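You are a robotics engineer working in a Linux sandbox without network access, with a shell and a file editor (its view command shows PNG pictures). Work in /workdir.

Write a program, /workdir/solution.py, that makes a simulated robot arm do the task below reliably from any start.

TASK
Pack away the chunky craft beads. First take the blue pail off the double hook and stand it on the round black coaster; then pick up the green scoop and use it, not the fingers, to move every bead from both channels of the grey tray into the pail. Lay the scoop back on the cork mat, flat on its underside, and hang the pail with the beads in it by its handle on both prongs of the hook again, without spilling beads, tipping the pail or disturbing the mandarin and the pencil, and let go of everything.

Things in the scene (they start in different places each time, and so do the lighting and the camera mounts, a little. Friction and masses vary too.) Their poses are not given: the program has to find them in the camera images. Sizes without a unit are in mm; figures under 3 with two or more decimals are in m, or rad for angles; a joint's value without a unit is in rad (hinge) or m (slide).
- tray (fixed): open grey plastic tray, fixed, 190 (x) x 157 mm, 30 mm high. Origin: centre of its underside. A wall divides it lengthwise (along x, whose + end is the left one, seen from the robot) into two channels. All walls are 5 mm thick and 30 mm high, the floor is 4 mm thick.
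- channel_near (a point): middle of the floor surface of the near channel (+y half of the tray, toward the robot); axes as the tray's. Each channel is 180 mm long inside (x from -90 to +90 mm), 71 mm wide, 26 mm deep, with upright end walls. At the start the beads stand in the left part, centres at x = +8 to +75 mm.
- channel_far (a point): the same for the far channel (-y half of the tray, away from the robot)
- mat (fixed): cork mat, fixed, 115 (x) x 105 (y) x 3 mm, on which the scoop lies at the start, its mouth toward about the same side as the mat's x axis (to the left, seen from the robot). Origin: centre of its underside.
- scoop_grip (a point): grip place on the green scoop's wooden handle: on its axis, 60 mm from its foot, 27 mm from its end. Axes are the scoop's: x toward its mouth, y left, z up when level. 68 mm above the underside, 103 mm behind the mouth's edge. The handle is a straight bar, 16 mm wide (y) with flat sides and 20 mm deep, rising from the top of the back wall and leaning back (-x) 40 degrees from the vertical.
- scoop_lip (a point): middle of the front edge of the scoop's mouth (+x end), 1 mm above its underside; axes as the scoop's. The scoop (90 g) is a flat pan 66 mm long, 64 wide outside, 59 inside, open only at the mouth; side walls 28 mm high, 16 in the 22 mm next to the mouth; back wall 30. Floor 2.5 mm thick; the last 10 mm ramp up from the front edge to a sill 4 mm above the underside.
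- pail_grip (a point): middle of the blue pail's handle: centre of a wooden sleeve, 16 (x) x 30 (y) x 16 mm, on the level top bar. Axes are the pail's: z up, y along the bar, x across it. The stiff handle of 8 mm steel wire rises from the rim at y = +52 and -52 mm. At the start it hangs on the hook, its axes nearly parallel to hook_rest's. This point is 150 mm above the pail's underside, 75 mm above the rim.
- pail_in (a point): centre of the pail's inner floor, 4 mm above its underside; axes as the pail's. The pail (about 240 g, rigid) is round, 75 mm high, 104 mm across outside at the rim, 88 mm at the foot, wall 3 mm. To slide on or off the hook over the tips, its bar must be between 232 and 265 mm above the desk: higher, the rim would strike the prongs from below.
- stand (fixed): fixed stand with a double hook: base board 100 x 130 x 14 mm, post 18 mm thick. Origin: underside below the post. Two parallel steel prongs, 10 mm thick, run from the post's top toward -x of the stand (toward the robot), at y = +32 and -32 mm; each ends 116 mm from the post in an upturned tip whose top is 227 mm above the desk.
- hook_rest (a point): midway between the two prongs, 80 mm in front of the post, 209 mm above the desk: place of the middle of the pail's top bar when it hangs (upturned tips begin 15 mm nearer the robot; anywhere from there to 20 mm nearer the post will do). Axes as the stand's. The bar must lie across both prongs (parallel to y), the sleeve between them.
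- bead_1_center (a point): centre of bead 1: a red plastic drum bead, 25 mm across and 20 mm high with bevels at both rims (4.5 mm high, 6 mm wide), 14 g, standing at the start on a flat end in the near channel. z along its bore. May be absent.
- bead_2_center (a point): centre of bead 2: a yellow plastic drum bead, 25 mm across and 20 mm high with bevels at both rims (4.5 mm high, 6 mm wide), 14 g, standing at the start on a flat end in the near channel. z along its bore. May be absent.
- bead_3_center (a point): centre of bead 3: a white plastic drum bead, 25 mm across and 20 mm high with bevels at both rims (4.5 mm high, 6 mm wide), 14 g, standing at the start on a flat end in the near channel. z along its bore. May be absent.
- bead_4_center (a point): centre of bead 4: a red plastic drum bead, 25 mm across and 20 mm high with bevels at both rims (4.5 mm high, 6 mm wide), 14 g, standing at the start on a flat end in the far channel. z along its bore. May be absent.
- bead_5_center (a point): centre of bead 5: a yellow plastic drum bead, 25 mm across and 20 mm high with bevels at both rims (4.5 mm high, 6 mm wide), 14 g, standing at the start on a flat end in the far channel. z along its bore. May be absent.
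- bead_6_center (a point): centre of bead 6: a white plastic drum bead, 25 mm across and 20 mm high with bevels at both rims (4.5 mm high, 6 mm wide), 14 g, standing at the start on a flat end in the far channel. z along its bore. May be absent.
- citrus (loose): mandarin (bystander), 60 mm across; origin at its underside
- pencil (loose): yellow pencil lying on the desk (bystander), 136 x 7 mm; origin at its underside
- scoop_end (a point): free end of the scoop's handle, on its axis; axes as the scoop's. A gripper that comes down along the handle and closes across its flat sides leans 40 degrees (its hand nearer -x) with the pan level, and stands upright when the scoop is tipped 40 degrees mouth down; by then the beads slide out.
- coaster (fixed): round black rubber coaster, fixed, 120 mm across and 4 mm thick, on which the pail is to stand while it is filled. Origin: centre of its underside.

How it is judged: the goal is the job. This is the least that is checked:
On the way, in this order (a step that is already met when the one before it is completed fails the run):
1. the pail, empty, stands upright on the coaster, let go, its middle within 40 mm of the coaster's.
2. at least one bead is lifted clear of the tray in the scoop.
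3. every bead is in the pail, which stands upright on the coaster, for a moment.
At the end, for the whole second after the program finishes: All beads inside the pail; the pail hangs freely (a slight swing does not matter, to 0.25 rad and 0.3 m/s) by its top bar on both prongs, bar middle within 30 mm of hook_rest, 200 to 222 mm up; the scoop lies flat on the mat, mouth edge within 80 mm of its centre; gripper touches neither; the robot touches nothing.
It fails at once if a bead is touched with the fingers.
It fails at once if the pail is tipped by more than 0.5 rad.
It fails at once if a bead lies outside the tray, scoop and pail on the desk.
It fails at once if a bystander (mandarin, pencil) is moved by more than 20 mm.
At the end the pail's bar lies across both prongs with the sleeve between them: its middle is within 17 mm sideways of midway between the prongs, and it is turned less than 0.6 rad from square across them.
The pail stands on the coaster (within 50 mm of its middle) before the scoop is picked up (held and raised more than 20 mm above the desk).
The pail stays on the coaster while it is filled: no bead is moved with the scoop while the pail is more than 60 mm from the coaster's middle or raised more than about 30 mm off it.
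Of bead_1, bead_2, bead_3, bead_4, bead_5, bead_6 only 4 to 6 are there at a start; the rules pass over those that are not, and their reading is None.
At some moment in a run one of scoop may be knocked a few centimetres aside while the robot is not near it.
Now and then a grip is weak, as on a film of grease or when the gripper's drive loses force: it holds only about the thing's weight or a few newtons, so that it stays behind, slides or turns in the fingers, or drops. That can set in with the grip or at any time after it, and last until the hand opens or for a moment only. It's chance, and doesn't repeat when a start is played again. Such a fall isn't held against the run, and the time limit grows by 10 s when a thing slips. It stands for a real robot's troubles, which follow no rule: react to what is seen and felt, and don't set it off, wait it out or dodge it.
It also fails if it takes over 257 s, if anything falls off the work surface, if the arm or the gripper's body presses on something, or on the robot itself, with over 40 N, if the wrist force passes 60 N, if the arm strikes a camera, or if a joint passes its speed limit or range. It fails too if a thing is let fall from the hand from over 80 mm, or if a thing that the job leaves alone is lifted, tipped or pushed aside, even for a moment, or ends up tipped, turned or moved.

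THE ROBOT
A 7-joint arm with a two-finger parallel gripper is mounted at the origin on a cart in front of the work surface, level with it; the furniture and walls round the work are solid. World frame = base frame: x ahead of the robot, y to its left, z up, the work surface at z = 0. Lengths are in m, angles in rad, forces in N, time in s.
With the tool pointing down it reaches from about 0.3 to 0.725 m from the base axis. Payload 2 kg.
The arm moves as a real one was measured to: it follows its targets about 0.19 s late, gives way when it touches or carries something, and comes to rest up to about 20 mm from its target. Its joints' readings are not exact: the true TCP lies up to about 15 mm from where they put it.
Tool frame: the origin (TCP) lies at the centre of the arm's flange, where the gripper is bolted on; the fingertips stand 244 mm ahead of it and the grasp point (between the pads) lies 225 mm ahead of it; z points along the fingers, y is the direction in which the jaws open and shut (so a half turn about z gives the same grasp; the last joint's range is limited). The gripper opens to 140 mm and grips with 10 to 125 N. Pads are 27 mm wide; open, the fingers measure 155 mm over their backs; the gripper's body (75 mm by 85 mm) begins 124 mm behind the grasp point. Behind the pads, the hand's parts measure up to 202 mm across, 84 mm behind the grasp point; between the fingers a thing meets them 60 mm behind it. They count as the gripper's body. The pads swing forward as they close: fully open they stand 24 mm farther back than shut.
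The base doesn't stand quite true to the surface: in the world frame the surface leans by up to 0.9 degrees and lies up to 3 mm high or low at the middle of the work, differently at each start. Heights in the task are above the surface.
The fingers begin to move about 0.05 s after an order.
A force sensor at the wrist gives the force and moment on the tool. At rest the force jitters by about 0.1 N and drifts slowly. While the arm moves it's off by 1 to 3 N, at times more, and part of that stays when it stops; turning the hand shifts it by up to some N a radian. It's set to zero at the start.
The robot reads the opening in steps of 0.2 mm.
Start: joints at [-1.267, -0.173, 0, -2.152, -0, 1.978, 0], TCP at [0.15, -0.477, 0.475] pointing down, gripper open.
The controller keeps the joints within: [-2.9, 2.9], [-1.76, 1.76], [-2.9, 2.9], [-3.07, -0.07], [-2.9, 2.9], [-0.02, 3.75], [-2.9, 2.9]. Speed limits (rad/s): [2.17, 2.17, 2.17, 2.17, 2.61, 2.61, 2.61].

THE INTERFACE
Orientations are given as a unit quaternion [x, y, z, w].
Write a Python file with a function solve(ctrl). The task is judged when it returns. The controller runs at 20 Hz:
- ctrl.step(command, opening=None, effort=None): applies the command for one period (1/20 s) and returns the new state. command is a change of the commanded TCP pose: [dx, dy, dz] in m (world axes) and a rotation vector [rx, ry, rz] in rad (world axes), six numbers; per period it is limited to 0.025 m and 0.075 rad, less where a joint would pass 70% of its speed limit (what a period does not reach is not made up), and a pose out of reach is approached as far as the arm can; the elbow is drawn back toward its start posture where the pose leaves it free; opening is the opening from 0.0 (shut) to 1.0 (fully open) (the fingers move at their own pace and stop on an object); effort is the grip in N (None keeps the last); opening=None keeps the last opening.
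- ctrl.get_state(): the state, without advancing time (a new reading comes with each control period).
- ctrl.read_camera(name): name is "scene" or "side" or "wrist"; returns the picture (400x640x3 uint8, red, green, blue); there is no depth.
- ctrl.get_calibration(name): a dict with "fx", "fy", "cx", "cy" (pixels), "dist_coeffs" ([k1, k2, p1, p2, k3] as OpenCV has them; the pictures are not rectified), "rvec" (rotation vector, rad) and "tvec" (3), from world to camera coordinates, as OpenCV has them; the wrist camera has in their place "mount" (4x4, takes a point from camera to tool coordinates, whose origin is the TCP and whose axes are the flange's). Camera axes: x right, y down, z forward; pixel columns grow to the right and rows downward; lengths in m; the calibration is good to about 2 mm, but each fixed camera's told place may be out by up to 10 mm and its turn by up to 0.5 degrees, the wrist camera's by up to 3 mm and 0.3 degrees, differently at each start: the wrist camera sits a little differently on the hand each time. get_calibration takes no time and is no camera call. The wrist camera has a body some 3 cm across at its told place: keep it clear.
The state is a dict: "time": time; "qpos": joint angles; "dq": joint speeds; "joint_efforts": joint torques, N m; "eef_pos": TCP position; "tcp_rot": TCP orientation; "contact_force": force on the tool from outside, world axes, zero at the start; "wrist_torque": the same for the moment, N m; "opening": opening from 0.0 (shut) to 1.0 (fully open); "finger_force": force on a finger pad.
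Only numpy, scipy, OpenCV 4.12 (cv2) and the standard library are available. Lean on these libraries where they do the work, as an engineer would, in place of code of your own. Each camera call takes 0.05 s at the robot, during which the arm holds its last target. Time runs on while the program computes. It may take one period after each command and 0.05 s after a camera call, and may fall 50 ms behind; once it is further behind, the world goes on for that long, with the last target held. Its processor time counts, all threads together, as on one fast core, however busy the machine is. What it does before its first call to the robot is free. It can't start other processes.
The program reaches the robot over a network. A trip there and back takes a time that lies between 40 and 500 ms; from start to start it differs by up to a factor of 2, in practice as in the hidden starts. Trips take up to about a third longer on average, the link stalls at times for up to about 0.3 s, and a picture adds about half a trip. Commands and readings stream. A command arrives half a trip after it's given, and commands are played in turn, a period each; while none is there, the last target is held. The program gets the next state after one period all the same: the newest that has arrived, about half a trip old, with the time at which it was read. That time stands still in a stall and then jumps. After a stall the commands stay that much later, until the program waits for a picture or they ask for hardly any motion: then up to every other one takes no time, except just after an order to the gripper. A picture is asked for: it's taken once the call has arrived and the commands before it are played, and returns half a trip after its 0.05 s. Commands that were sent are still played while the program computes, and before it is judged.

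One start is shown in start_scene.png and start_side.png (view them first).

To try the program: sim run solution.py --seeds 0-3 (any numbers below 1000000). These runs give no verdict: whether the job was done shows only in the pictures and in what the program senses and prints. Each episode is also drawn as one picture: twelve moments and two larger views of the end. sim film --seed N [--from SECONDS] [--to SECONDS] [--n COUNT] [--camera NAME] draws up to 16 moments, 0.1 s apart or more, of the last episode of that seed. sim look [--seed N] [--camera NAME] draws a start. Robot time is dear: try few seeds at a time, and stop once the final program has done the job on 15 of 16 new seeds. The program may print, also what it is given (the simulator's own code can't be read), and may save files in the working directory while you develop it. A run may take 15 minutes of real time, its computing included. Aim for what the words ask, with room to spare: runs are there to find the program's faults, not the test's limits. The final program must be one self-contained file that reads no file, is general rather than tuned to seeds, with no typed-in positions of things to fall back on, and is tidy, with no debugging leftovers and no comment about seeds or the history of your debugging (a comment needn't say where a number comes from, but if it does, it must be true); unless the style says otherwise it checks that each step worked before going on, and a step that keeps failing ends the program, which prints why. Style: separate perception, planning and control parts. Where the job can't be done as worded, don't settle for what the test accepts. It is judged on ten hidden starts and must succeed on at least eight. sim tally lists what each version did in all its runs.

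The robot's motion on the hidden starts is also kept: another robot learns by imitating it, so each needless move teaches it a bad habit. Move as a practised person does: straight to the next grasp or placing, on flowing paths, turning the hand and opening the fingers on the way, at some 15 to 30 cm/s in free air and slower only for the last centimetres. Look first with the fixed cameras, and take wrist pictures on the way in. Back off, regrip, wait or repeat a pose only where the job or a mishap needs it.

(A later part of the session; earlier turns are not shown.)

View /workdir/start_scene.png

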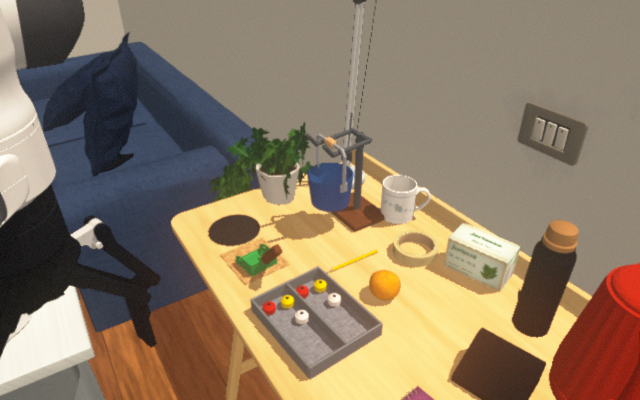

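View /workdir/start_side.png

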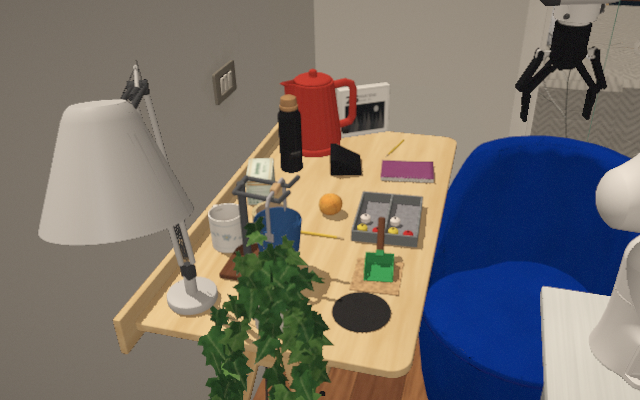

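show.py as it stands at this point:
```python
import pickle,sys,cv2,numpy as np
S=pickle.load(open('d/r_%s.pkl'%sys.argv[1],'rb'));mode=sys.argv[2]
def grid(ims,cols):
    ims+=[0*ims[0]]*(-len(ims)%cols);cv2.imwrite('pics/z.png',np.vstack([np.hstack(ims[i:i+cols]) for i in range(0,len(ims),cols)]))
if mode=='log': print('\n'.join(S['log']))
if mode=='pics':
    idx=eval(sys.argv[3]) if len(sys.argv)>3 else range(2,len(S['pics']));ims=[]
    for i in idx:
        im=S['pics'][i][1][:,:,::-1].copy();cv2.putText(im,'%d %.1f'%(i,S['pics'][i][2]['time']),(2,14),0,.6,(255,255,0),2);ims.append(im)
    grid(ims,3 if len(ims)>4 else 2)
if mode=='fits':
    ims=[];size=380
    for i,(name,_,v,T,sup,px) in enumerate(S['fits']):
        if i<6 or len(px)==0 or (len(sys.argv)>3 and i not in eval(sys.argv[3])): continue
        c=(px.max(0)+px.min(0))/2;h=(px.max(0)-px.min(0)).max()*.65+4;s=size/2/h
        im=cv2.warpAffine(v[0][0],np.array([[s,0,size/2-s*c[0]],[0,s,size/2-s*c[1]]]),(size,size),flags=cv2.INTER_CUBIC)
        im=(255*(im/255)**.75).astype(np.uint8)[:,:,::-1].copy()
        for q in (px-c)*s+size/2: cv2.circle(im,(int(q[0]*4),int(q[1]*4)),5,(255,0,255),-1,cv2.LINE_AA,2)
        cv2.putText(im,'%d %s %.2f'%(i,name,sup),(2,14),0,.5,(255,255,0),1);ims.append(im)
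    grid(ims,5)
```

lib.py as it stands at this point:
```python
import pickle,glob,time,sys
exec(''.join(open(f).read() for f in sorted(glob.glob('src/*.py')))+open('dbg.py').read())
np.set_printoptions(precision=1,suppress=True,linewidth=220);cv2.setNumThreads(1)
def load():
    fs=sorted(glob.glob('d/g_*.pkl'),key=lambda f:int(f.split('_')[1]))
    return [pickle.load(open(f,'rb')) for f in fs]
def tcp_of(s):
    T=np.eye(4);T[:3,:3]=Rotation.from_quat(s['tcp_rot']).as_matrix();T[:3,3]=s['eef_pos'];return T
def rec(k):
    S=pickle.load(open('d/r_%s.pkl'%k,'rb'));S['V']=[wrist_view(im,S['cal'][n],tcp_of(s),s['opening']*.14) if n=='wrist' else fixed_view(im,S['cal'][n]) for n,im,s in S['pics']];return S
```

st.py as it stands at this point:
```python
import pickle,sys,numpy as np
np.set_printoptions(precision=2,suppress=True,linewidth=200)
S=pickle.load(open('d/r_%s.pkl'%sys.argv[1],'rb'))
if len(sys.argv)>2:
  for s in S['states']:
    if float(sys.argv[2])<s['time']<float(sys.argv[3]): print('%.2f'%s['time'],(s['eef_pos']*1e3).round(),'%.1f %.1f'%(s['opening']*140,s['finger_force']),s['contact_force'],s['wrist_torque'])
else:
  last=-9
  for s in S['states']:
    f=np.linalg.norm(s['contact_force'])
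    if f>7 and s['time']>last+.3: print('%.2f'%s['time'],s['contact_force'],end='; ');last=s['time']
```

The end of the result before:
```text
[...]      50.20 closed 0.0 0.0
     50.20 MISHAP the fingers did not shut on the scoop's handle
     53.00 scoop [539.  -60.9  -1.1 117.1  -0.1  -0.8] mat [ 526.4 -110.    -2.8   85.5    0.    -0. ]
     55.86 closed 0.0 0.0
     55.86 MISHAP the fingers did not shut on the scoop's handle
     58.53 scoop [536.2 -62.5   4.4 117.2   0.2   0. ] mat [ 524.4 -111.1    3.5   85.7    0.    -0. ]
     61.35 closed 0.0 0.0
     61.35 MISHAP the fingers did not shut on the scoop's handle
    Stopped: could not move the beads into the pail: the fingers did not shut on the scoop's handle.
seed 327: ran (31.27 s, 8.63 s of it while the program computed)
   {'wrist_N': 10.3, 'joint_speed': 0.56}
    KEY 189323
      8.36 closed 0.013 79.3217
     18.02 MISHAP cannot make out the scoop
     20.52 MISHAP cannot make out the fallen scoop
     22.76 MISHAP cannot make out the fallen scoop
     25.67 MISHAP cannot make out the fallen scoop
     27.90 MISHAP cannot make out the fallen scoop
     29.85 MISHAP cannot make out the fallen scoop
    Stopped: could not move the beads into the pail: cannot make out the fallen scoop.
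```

```bash
cd /workdir && python3 show.py 189323 log | cut -c1-400; python3 show.py 189323 pics "[0,3,4,5,7,9]"; cp pics/z.png pics/a.png; python3 show.py 140000 fits "range(14,26)"; cp pics/z.png pics/b.png;  python3 show.py 198493 pics "[5,6,7]"; cp pics/z.png pics/c.png; python3 show.py 140000 log | tail -1;python3 show.py 198493 log | tail -1
```

View /workdir/pics/a.png

View /workdir/pics/b.png

View /workdir/pics/c.png

```text
  6.22 hook [ 719.7 -108.    69.7   -2.3    1.2   -1.1] coaster [555.5  21.7  10.7  90.    0.    0. ]
  6.22 pail [ 719.8 -105.8   69.7   -3.3    0.3   -0.9]
  8.36 closed 0.013 79.3217
 12.40 set down True [  2.9   3.4  16.4   5.9  -5.9 -13.2]
 13.73 on coaster [6.  2.6 0.1 5.2 0.5 0.2]
 14.03 spotted [ 95.9 -89.7  18.1 -37.2 -14.    0.3]
 18.02 MISHAP cannot make out the scoop
 20.52 MISHAP cannot make out the fallen scoop
 22.76 MISHAP cannot make out the fallen scoop
 25.67 MISHAP cannot make out the fallen scoop
 27.90 MISHAP cannot make out the fallen scoop
 29.85 MISHAP cannot make out the fallen scoop
 29.85 supports coast:0.96 coast:0.82 tray:0.72 scoop:0.85 mat:0.85 pail :0.67 pail :0.63 hook:0.80 pail:0.85 coast:0.96 pail :0.70 scoop:0.53 scoop:0.60 scoop:0.23 falle:0.44 falle:0.39 falle:0.41 falle:0.41 falle:0.38
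 61.80 supports coast:0.96 coast:0.96 tray:0.72 scoop:0.93 mat:0.87 pail :0.72 pail :0.76 hook:0.87 pail:0.88 coast:0.96 pail:0.88 pail :0.84 scoop:0.92 scoop:0.92 mat:0.86 scoop:0.93 scoop:0.93 falle:0.95 mat:0.84 scoop:0.96 scoop:0.95 mat:0.90 scoop:0.95 scoop:0.95 mat:0.81 scoop:0.95 scoop:0.95 mat:0.88 scoop:0.94 scoop:0.88 mat:0.80 scoop:0.95 scoop:0.95
 44.44 supports coast:0.96 coast:0.81 tray:0.71 scoop:0.90 mat:0.82 pail :0.73 pail :0.79 hook:0.87 pail:0.87 coast:0.96 pail :0.71 scoop:0.88 mat:0.91 scoop:0.80 falle:0.76 mat:0.94 scoop:0.68 scoop:0.79 mat:0.76 scoop:0.73 scoop:0.84 falle:0.77 mat:0.75 scoop:0.68 scoop:0.77 mat:0.87 scoop:0.71 scoop:0.82
```

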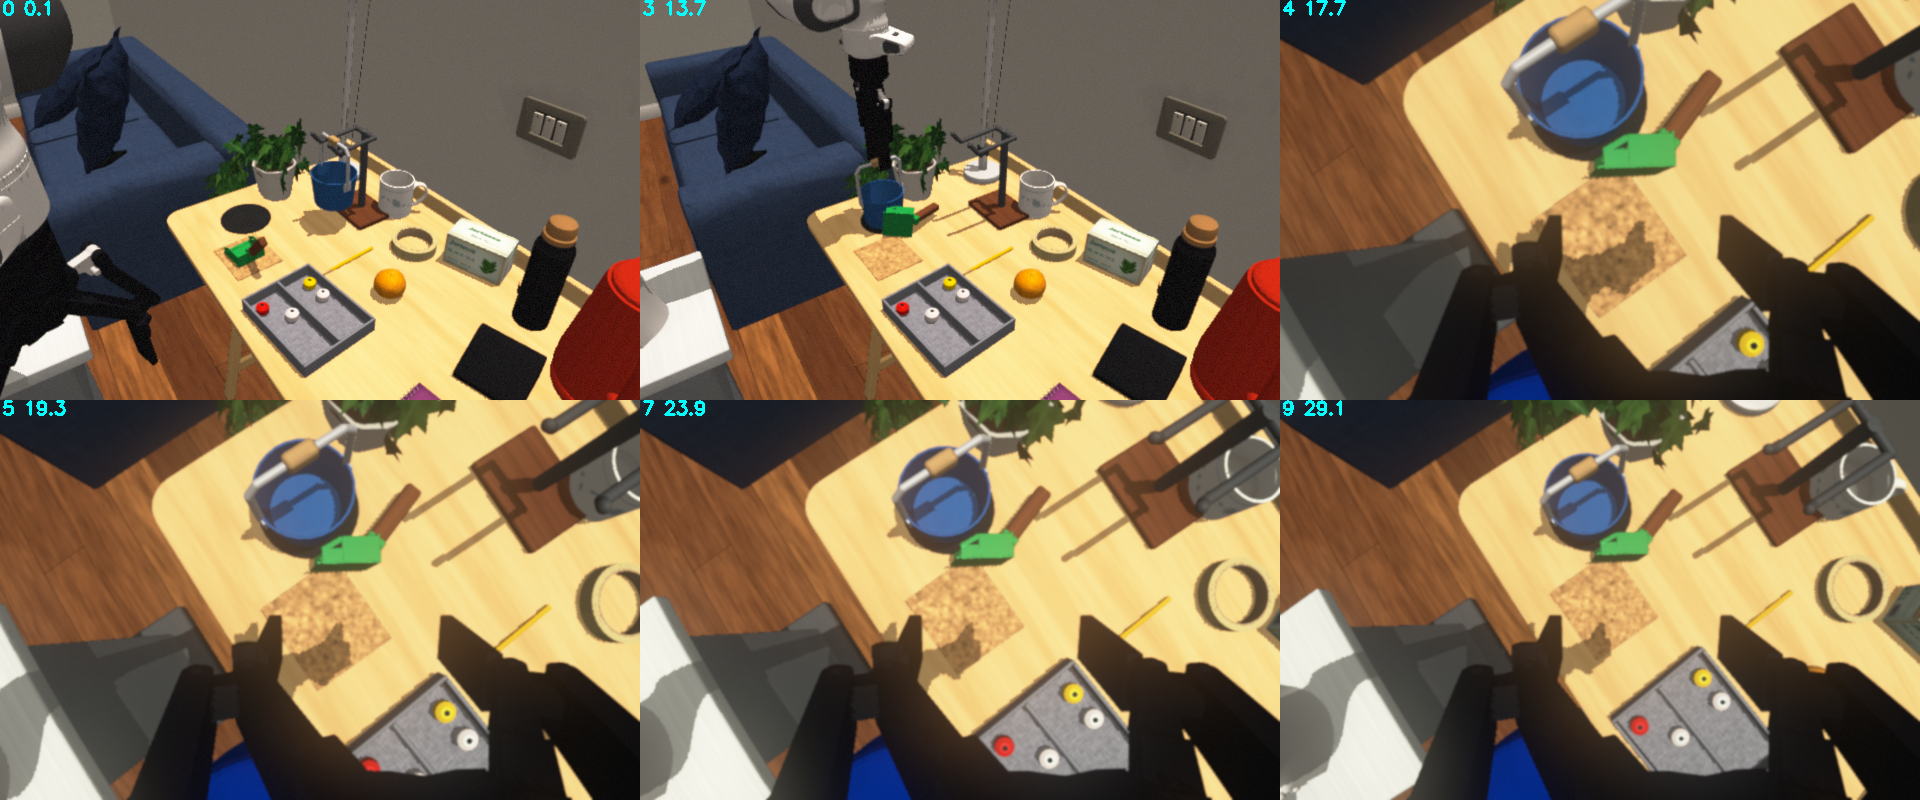

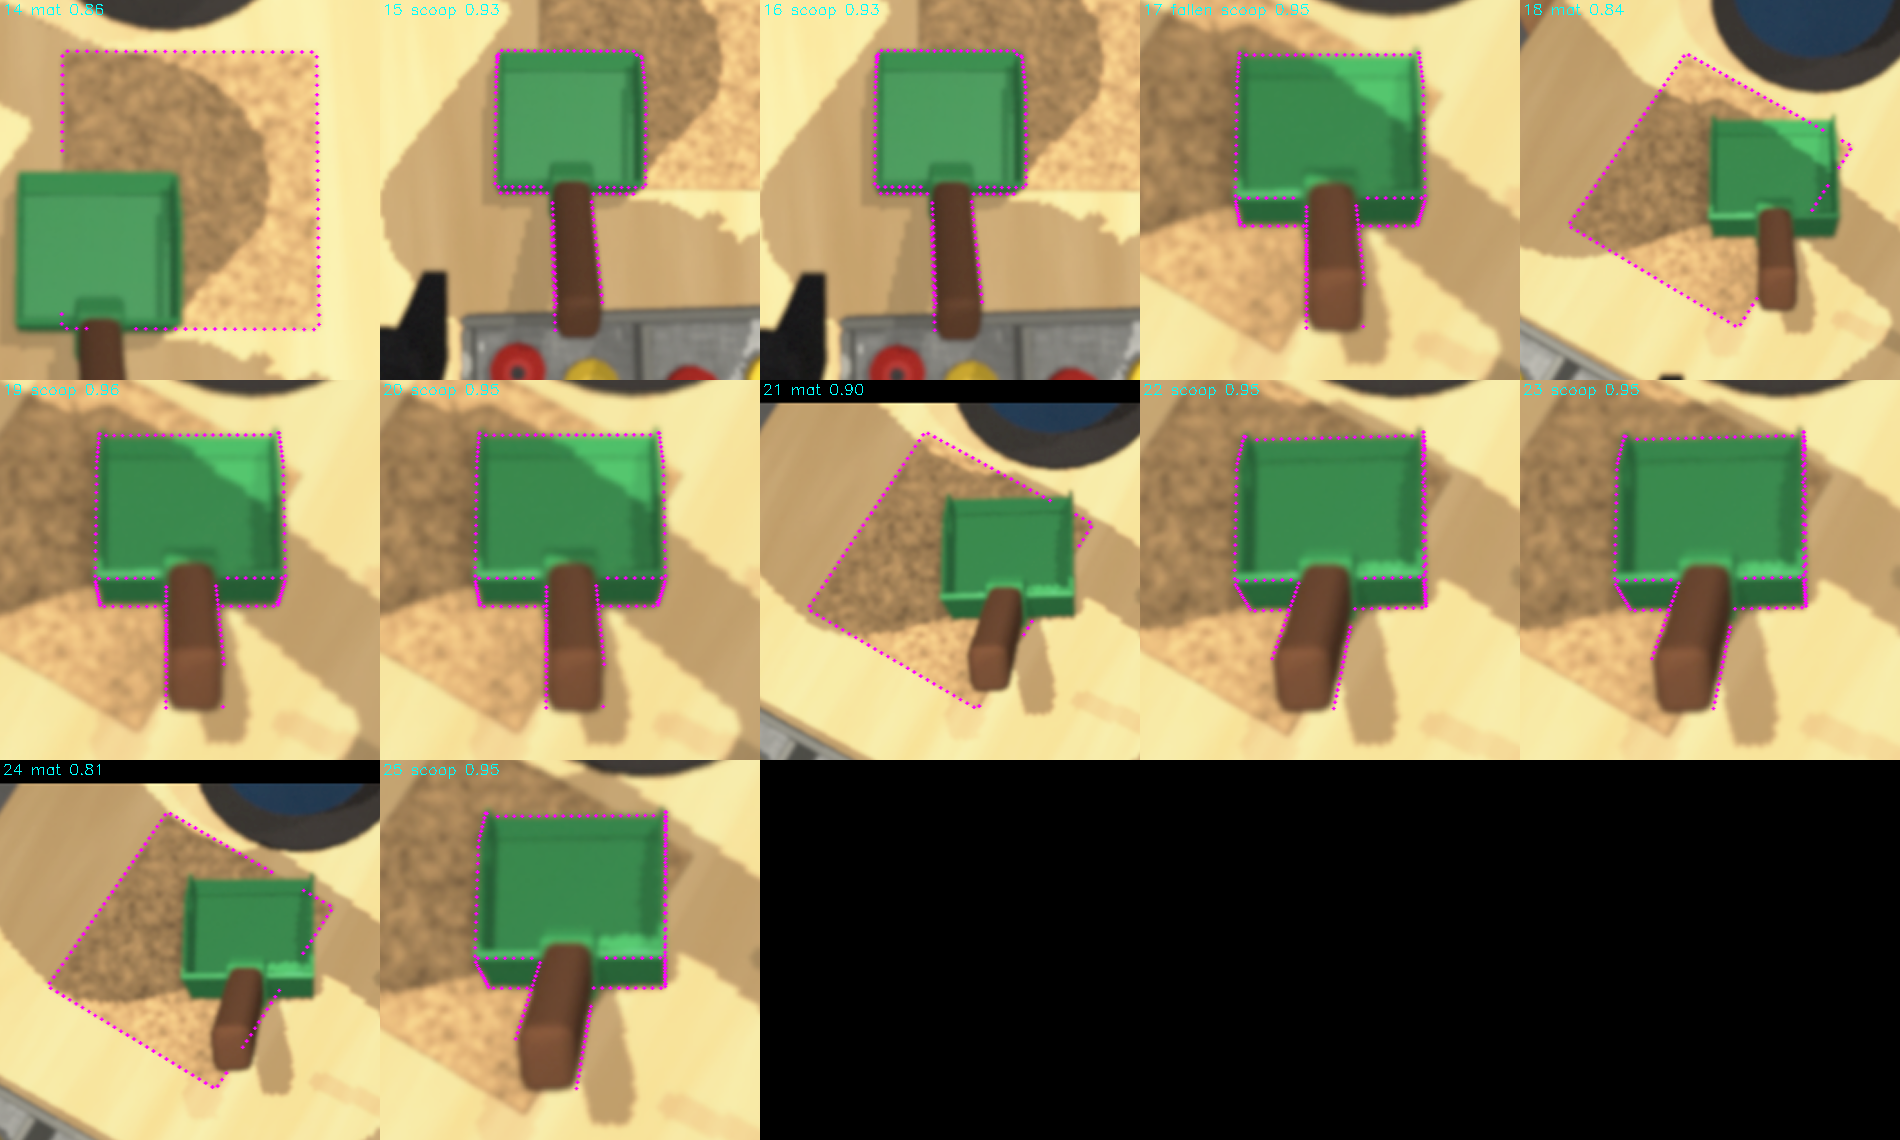

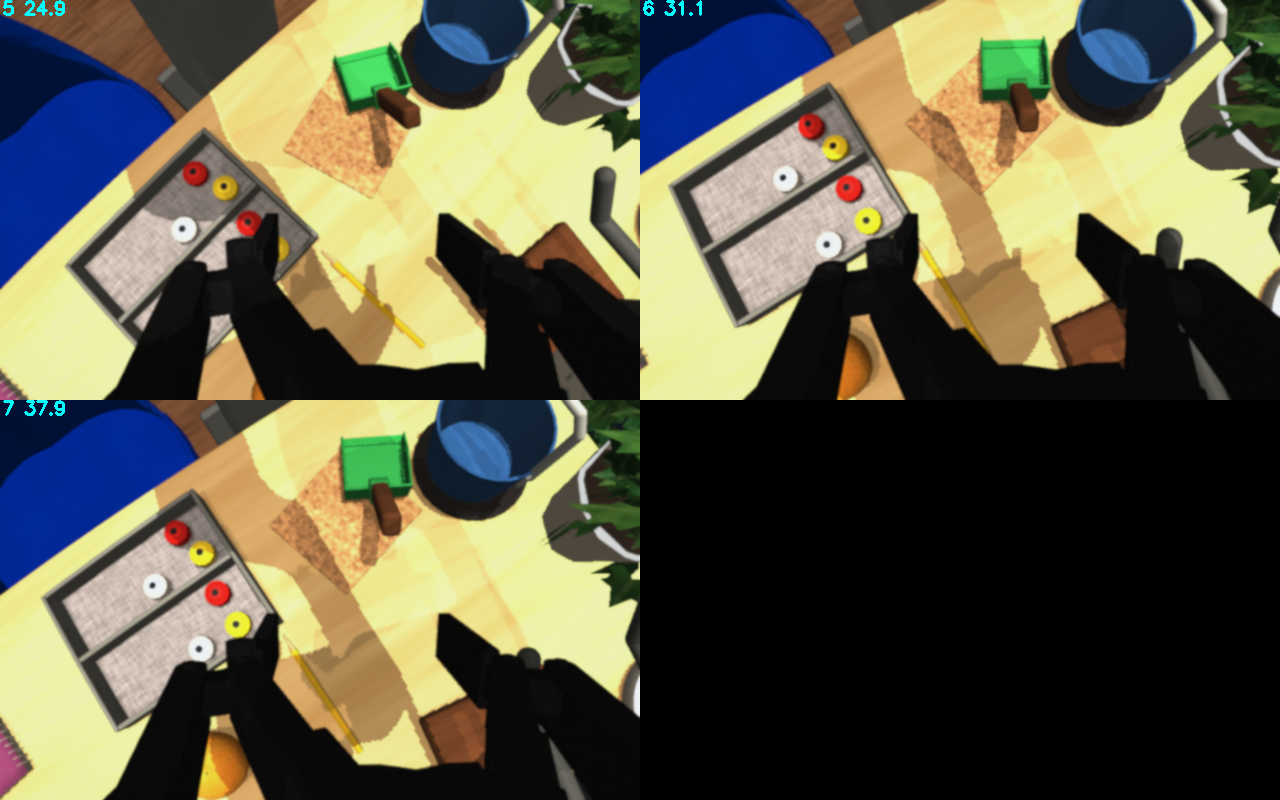

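```bash
cd /workdir && sim film --seed 327 --from 5.5 --to 13 --n 16 --camera scene; python3 - <<'E'
import cv2,numpy as np,glob,os
im=cv2.imread(max(glob.glob('pics/part_*_327.png'),key=os.path.getmtime));t=[cv2.resize(im[r*225+70:r*225+160,c*300+80:c*300+170],(360,360),interpolation=cv2.INTER_CUBIC) for r in range(4) for c in range(4)]
cv2.imwrite('pics/z.png',np.vstack([np.hstack(t[i:i+4]) for i in range(0,16,4)]))
E
cat > p14.py <<'E'
from lib import *
def stretch(T):
    s=transform(inv(T@pose(z=-.107)),[0,0,.333]);return np.hypot(s[2],norm(s[:2])-.088)
for k in sys.argv[1:]:
    S=pickle.load(open('d/r_%s.pkl'%k,'rb'));q=np.array([s['qpos'] for s in S['states']]);t=np.array([s['time'] for s in S['states']]);d=np.array([stretch(tcp_of(s)) for s in S['states']])
    print(k,'q4max %.2f at %.1f'%(q[:,3].max(),t[q[:,3].argmax()]),'stretch/4s',[int(d[(t>a)&(t<a+4)].max()*1e3) for a in np.arange(0,t[-1]-1,4)],'q range',q.min(0),q.max(0))
E
python3 p14.py 198493 140000 188328 189323 206011 177921 185763 186593 159283; python3 st.py 189323 10.5 13 | head -60
```

View /workdir/pics/z.png

```text
picture: /workdir/pics/part_8_327.png
198493 q4max -0.07 at 27.8 stretch/4s [580, 689, 679, 602, 633, 719, 707, 719, 719, 716, 717] q range [-1.3 -0.2 -0.1 -2.2 -0.2  0.9 -0. ] [-0.   1.4  0.4 -0.1  0.2  2.2  1.6]
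140000 q4max -0.07 at 36.3 stretch/4s [558, 683, 694, 695, 670, 502, 502, 719, 719, 714, 719, 715, 717, 718, 713, 681] q range [-1.3 -0.2 -0.2 -2.2 -0.2  1.  -0. ] [-0.   1.4  0.4 -0.1  0.3  2.3  1.6]
188328 q4max -0.75 at 25.0 stretch/4s [595, 691, 676, 518, 522, 694, 711, 603] q range [-1.3 -0.2 -0.2 -2.2 -0.2  1.2 -0. ] [-0.   1.1  0.4 -0.7  0.3  2.2  1.8]
189323 q4max -0.92 at 6.5 stretch/4s [579, 701, 682, 522, 497, 489, 502] q range [-1.3 -0.2 -0.1 -2.3 -0.2  1.6  0. ] [-0.   0.7  0.4 -0.9  0.3  2.2  1.7]
206011 q4max -0.95 at 60.0 stretch/4s [611, 683, 675, 526, 587, 609, 602, 578, 654, 618, 652, 526, 563, 604, 698] q range [-1.3 -0.2 -0.2 -2.2 -0.7  1.6 -0. ] [ 0.1  0.7  0.4 -0.9  0.3  2.2  2.2]
177921 q4max -0.87 at 84.8 stretch/4s [638, 704, 704, 704, 615, 494, 595, 595, 510, 524, 591, 591, 595, 537, 645, 611, 641, 508, 538, 579, 691] q range [-1.3 -0.2 -0.2 -2.4 -0.7  1.5 -0. ] [ 0.1  0.7  0.4 -0.9  0.6  2.4  2.2]
185763 q4max -0.91 at 61.0 stretch/4s [598, 694, 676, 488, 583, 593, 587, 515, 647, 639, 640, 505, 521, 603, 701, 701, 478, 506] q range [-1.3 -0.2 -0.2 -2.3 -0.6  1.6 -0. ] [ 0.   0.7  0.5 -0.9  0.4  2.3  2.2]
186593 q4max -0.73 at 61.5 stretch/4s [541, 707, 683, 639, 642, 631, 610, 635, 678, 678, 673, 502, 532, 556, 685, 713] q range [-1.3 -0.2 -0.2 -2.2 -0.6  1.5 -0. ] [ 0.   0.8  0.4 -0.7  0.3  2.2  2.2]
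159283 q4max -1.05 at 63.3 stretch/4s [592, 681, 673, 483, 476, 478, 607, 591, 610, 658, 624, 657, 498, 529, 603, 689, 688, 568, 569, 577, 536] q range [-1.3 -0.2 -0.2 -2.3 -0.6  1.6 -0. ] [ 0.   0.7  0.4 -1.   0.3  2.3  2.2]
10.71 [602. -50. 461.] 13.0 78.9 [-0.46  0.55 -2.45] [ 0.05 -0.01  0.01]
10.74 [601. -49. 461.] 13.0 78.9 [-0.11  0.65 -2.38] [0.04 0.01 0.01]
10.81 [599. -47. 460.] 13.0 78.9 [-0.36  0.31 -2.92] [0.06 0.01 0.  ]
10.87 [598. -46. 460.] 13.0 78.9 [-0.6  -0.94 -2.3 ] [-0.06 -0.02 -0.04]
10.92 [597. -45. 459.] 13.0 78.9 [-0.11 -1.33 -1.88] [-0.14 -0.05 -0.04]
10.97 [596. -43. 459.] 13.0 78.9 [-0.07 -1.51 -2.15] [-0.14 -0.05 -0.04]
11.00 [595. -42. 458.] 13.0 78.9 [ 0.09 -0.76 -2.2 ] [-0.14 -0.05 -0.04]
11.06 [594. -40. 457.] 13.0 78.9 [ 0.43 -1.62 -2.67] [-0.13 -0.04 -0.03]
11.12 [592. -36. 455.] 13.0 78.9 [ 0.15 -1.06 -2.37] [-0.11 -0.04 -0.02]
11.17 [590. -33. 454.] 13.0 78.9 [-0.89 -1.27 -3.4 ] [-0.1  -0.02 -0.04]
11.20 [589. -31. 453.] 13.0 78.9 [-1.02 -1.28 -3.42] [-0.08 -0.02 -0.03]
11.26 [587. -27. 451.] 13.0 78.9 [-0.9  -1.05 -2.66] [-0.1  -0.03 -0.04]
11.32 [585. -23. 450.] 13.0 78.9 [-0.33 -1.12 -2.87] [-0.09 -0.03 -0.03]
11.37 [583. -20. 448.] 13.0 78.9 [-0.74 -1.28 -2.71] [-0.1  -0.02 -0.04]
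11.42 [581. -16. 447.] 13.0 78.9 [-1.05 -1.19 -2.8 ] [-0.09 -0.01 -0.04]
11.46 [580. -14. 446.] 13.0 78.9 [-0.21 -1.45 -2.11] [-0.11 -0.03 -0.03]
11.51 [578. -11. 445.] 13.0 78.9 [-0.58 -0.52 -1.23] [-0.11 -0.03 -0.04]
11.57 [575.  -7. 444.] 13.0 78.9 [ 0.19 -0.47 -2.27] [-0.11 -0.02 -0.03]
11.61 [574.  -5. 443.] 13.0 78.9 [-0.34 -1.17 -2.52] [-0.11 -0.02 -0.03]
11.67 [572.  -2. 441.] 13.0 78.9 [-0.89 -1.36 -2.43] [-0.13 -0.01 -0.06]
11.71 [570.   1. 440.] 13.0 78.9 [ 0.2  -1.41 -2.56] [-0.14 -0.02 -0.05]
11.77 [568.   4. 439.] 13.0 78.9 [-0.41 -1.29 -2.92] [-0.12 -0.01 -0.05]
11.82 [566.   7. 437.] 13.0 78.9 [-0.45 -1.13 -2.37] [-0.13 -0.02 -0.04]
11.86 [565.  10. 436.] 13.0 78.9 [ 0.23 -1.16 -2.21] [-0.13 -0.03 -0.04]
11.92 [562.  13. 434.] 13.0 78.9 [-0.68 -1.25 -2.88] [-0.11  0.01 -0.05]
11.97 [561.  16. 432.] 13.0 78.9 [-0.65 -1.17 -2.36] [-0.07  0.04 -0.04]
12.02 [560.  18. 430.] 13.0 78.9 [-0.69 -1.69 -1.58] [-0.07  0.03 -0.03]
12.07 [559.  20. 426.] 13.0 78.9 [-0.05 -1.14 -1.76] [-0.07 -0.03 -0.04]
12.11 [558.  21. 422.] 13.0 78.9 [-0.56 -1.12 -1.88] [-0.07  0.   -0.04]
12.17 [557.  21. 417.] 13.0 78.9 [-0.42 -0.89 -2.08] [-0.08 -0.   -0.03]
12.22 [556.  22. 412.] 13.0 78.9 [-0.38 -1.01 -2.37] [-0.09  0.   -0.04]
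12.26 [556.  22. 407.] 13.0 78.9 [-0.29 -1.42 -2.77] [-0.13 -0.01 -0.05]
12.32 [556.  22. 402.] 13.0 80.7 [-0.58  1.13 10.52] [ 0.79  0.49 -0.15]
12.37 [556.  23. 402.] 13.0 79.8 [-1.45 -0.83  5.23] [-0.19  0.66 -0.1 ]
12.40 [556.  23. 402.] 13.0 79.8 [-1.14 -0.82  5.44] [-0.18  0.57 -0.1 ]
12.47 [556.  23. 402.] 13.0 79.9 [-1.24 -0.8   6.19] [-0.1   0.61 -0.1 ]
12.52 [556.  23. 402.] 13.0 79.9 [-0.82 -0.32  5.99] [ 0.    0.42 -0.1 ]
12.57 [556.  24. 402.] 13.0 79.7 [ 0.07 -0.18  5.21] [ 0.12 -0.01 -0.07]
12.59 [556.  24. 401.] 13.0 79.6 [ 0.42 -0.09  4.09] [ 0.18 -0.26 -0.05]
12.67 [557.  24. 398.] 13.0 79.1 [ 0.86 -0.78  1.25] [-0.08 -0.4  -0.04]
12.71 [556.  24. 395.] 13.0 79.0 [ 0.1  -1.3  -0.62] [-0.12 -0.19 -0.05]
12.77 [556.  24. 393.] 13.0 80.5 [-0.6   1.29 11.28] [ 0.63  0.7  -0.16]
12.82 [556.  25. 393.] 13.0 80.1 [-0.19 -0.14  8.03] [-0.1   0.25 -0.08]
12.86 [556.  26. 393.] 13.0 79.9 [-0.15 -0.06  6.5 ] [-0.16  0.25 -0.07]
12.92 [556.  26. 393.] 13.0 79.5 [ 0.23 -0.81  2.5 ] [-0.23 -0.09 -0.05]
12.96 [556.  25. 394.] 13.0 79.1 [ 0.63 -0.82 -0.93] [ 0.04 -0.35 -0.04]
```

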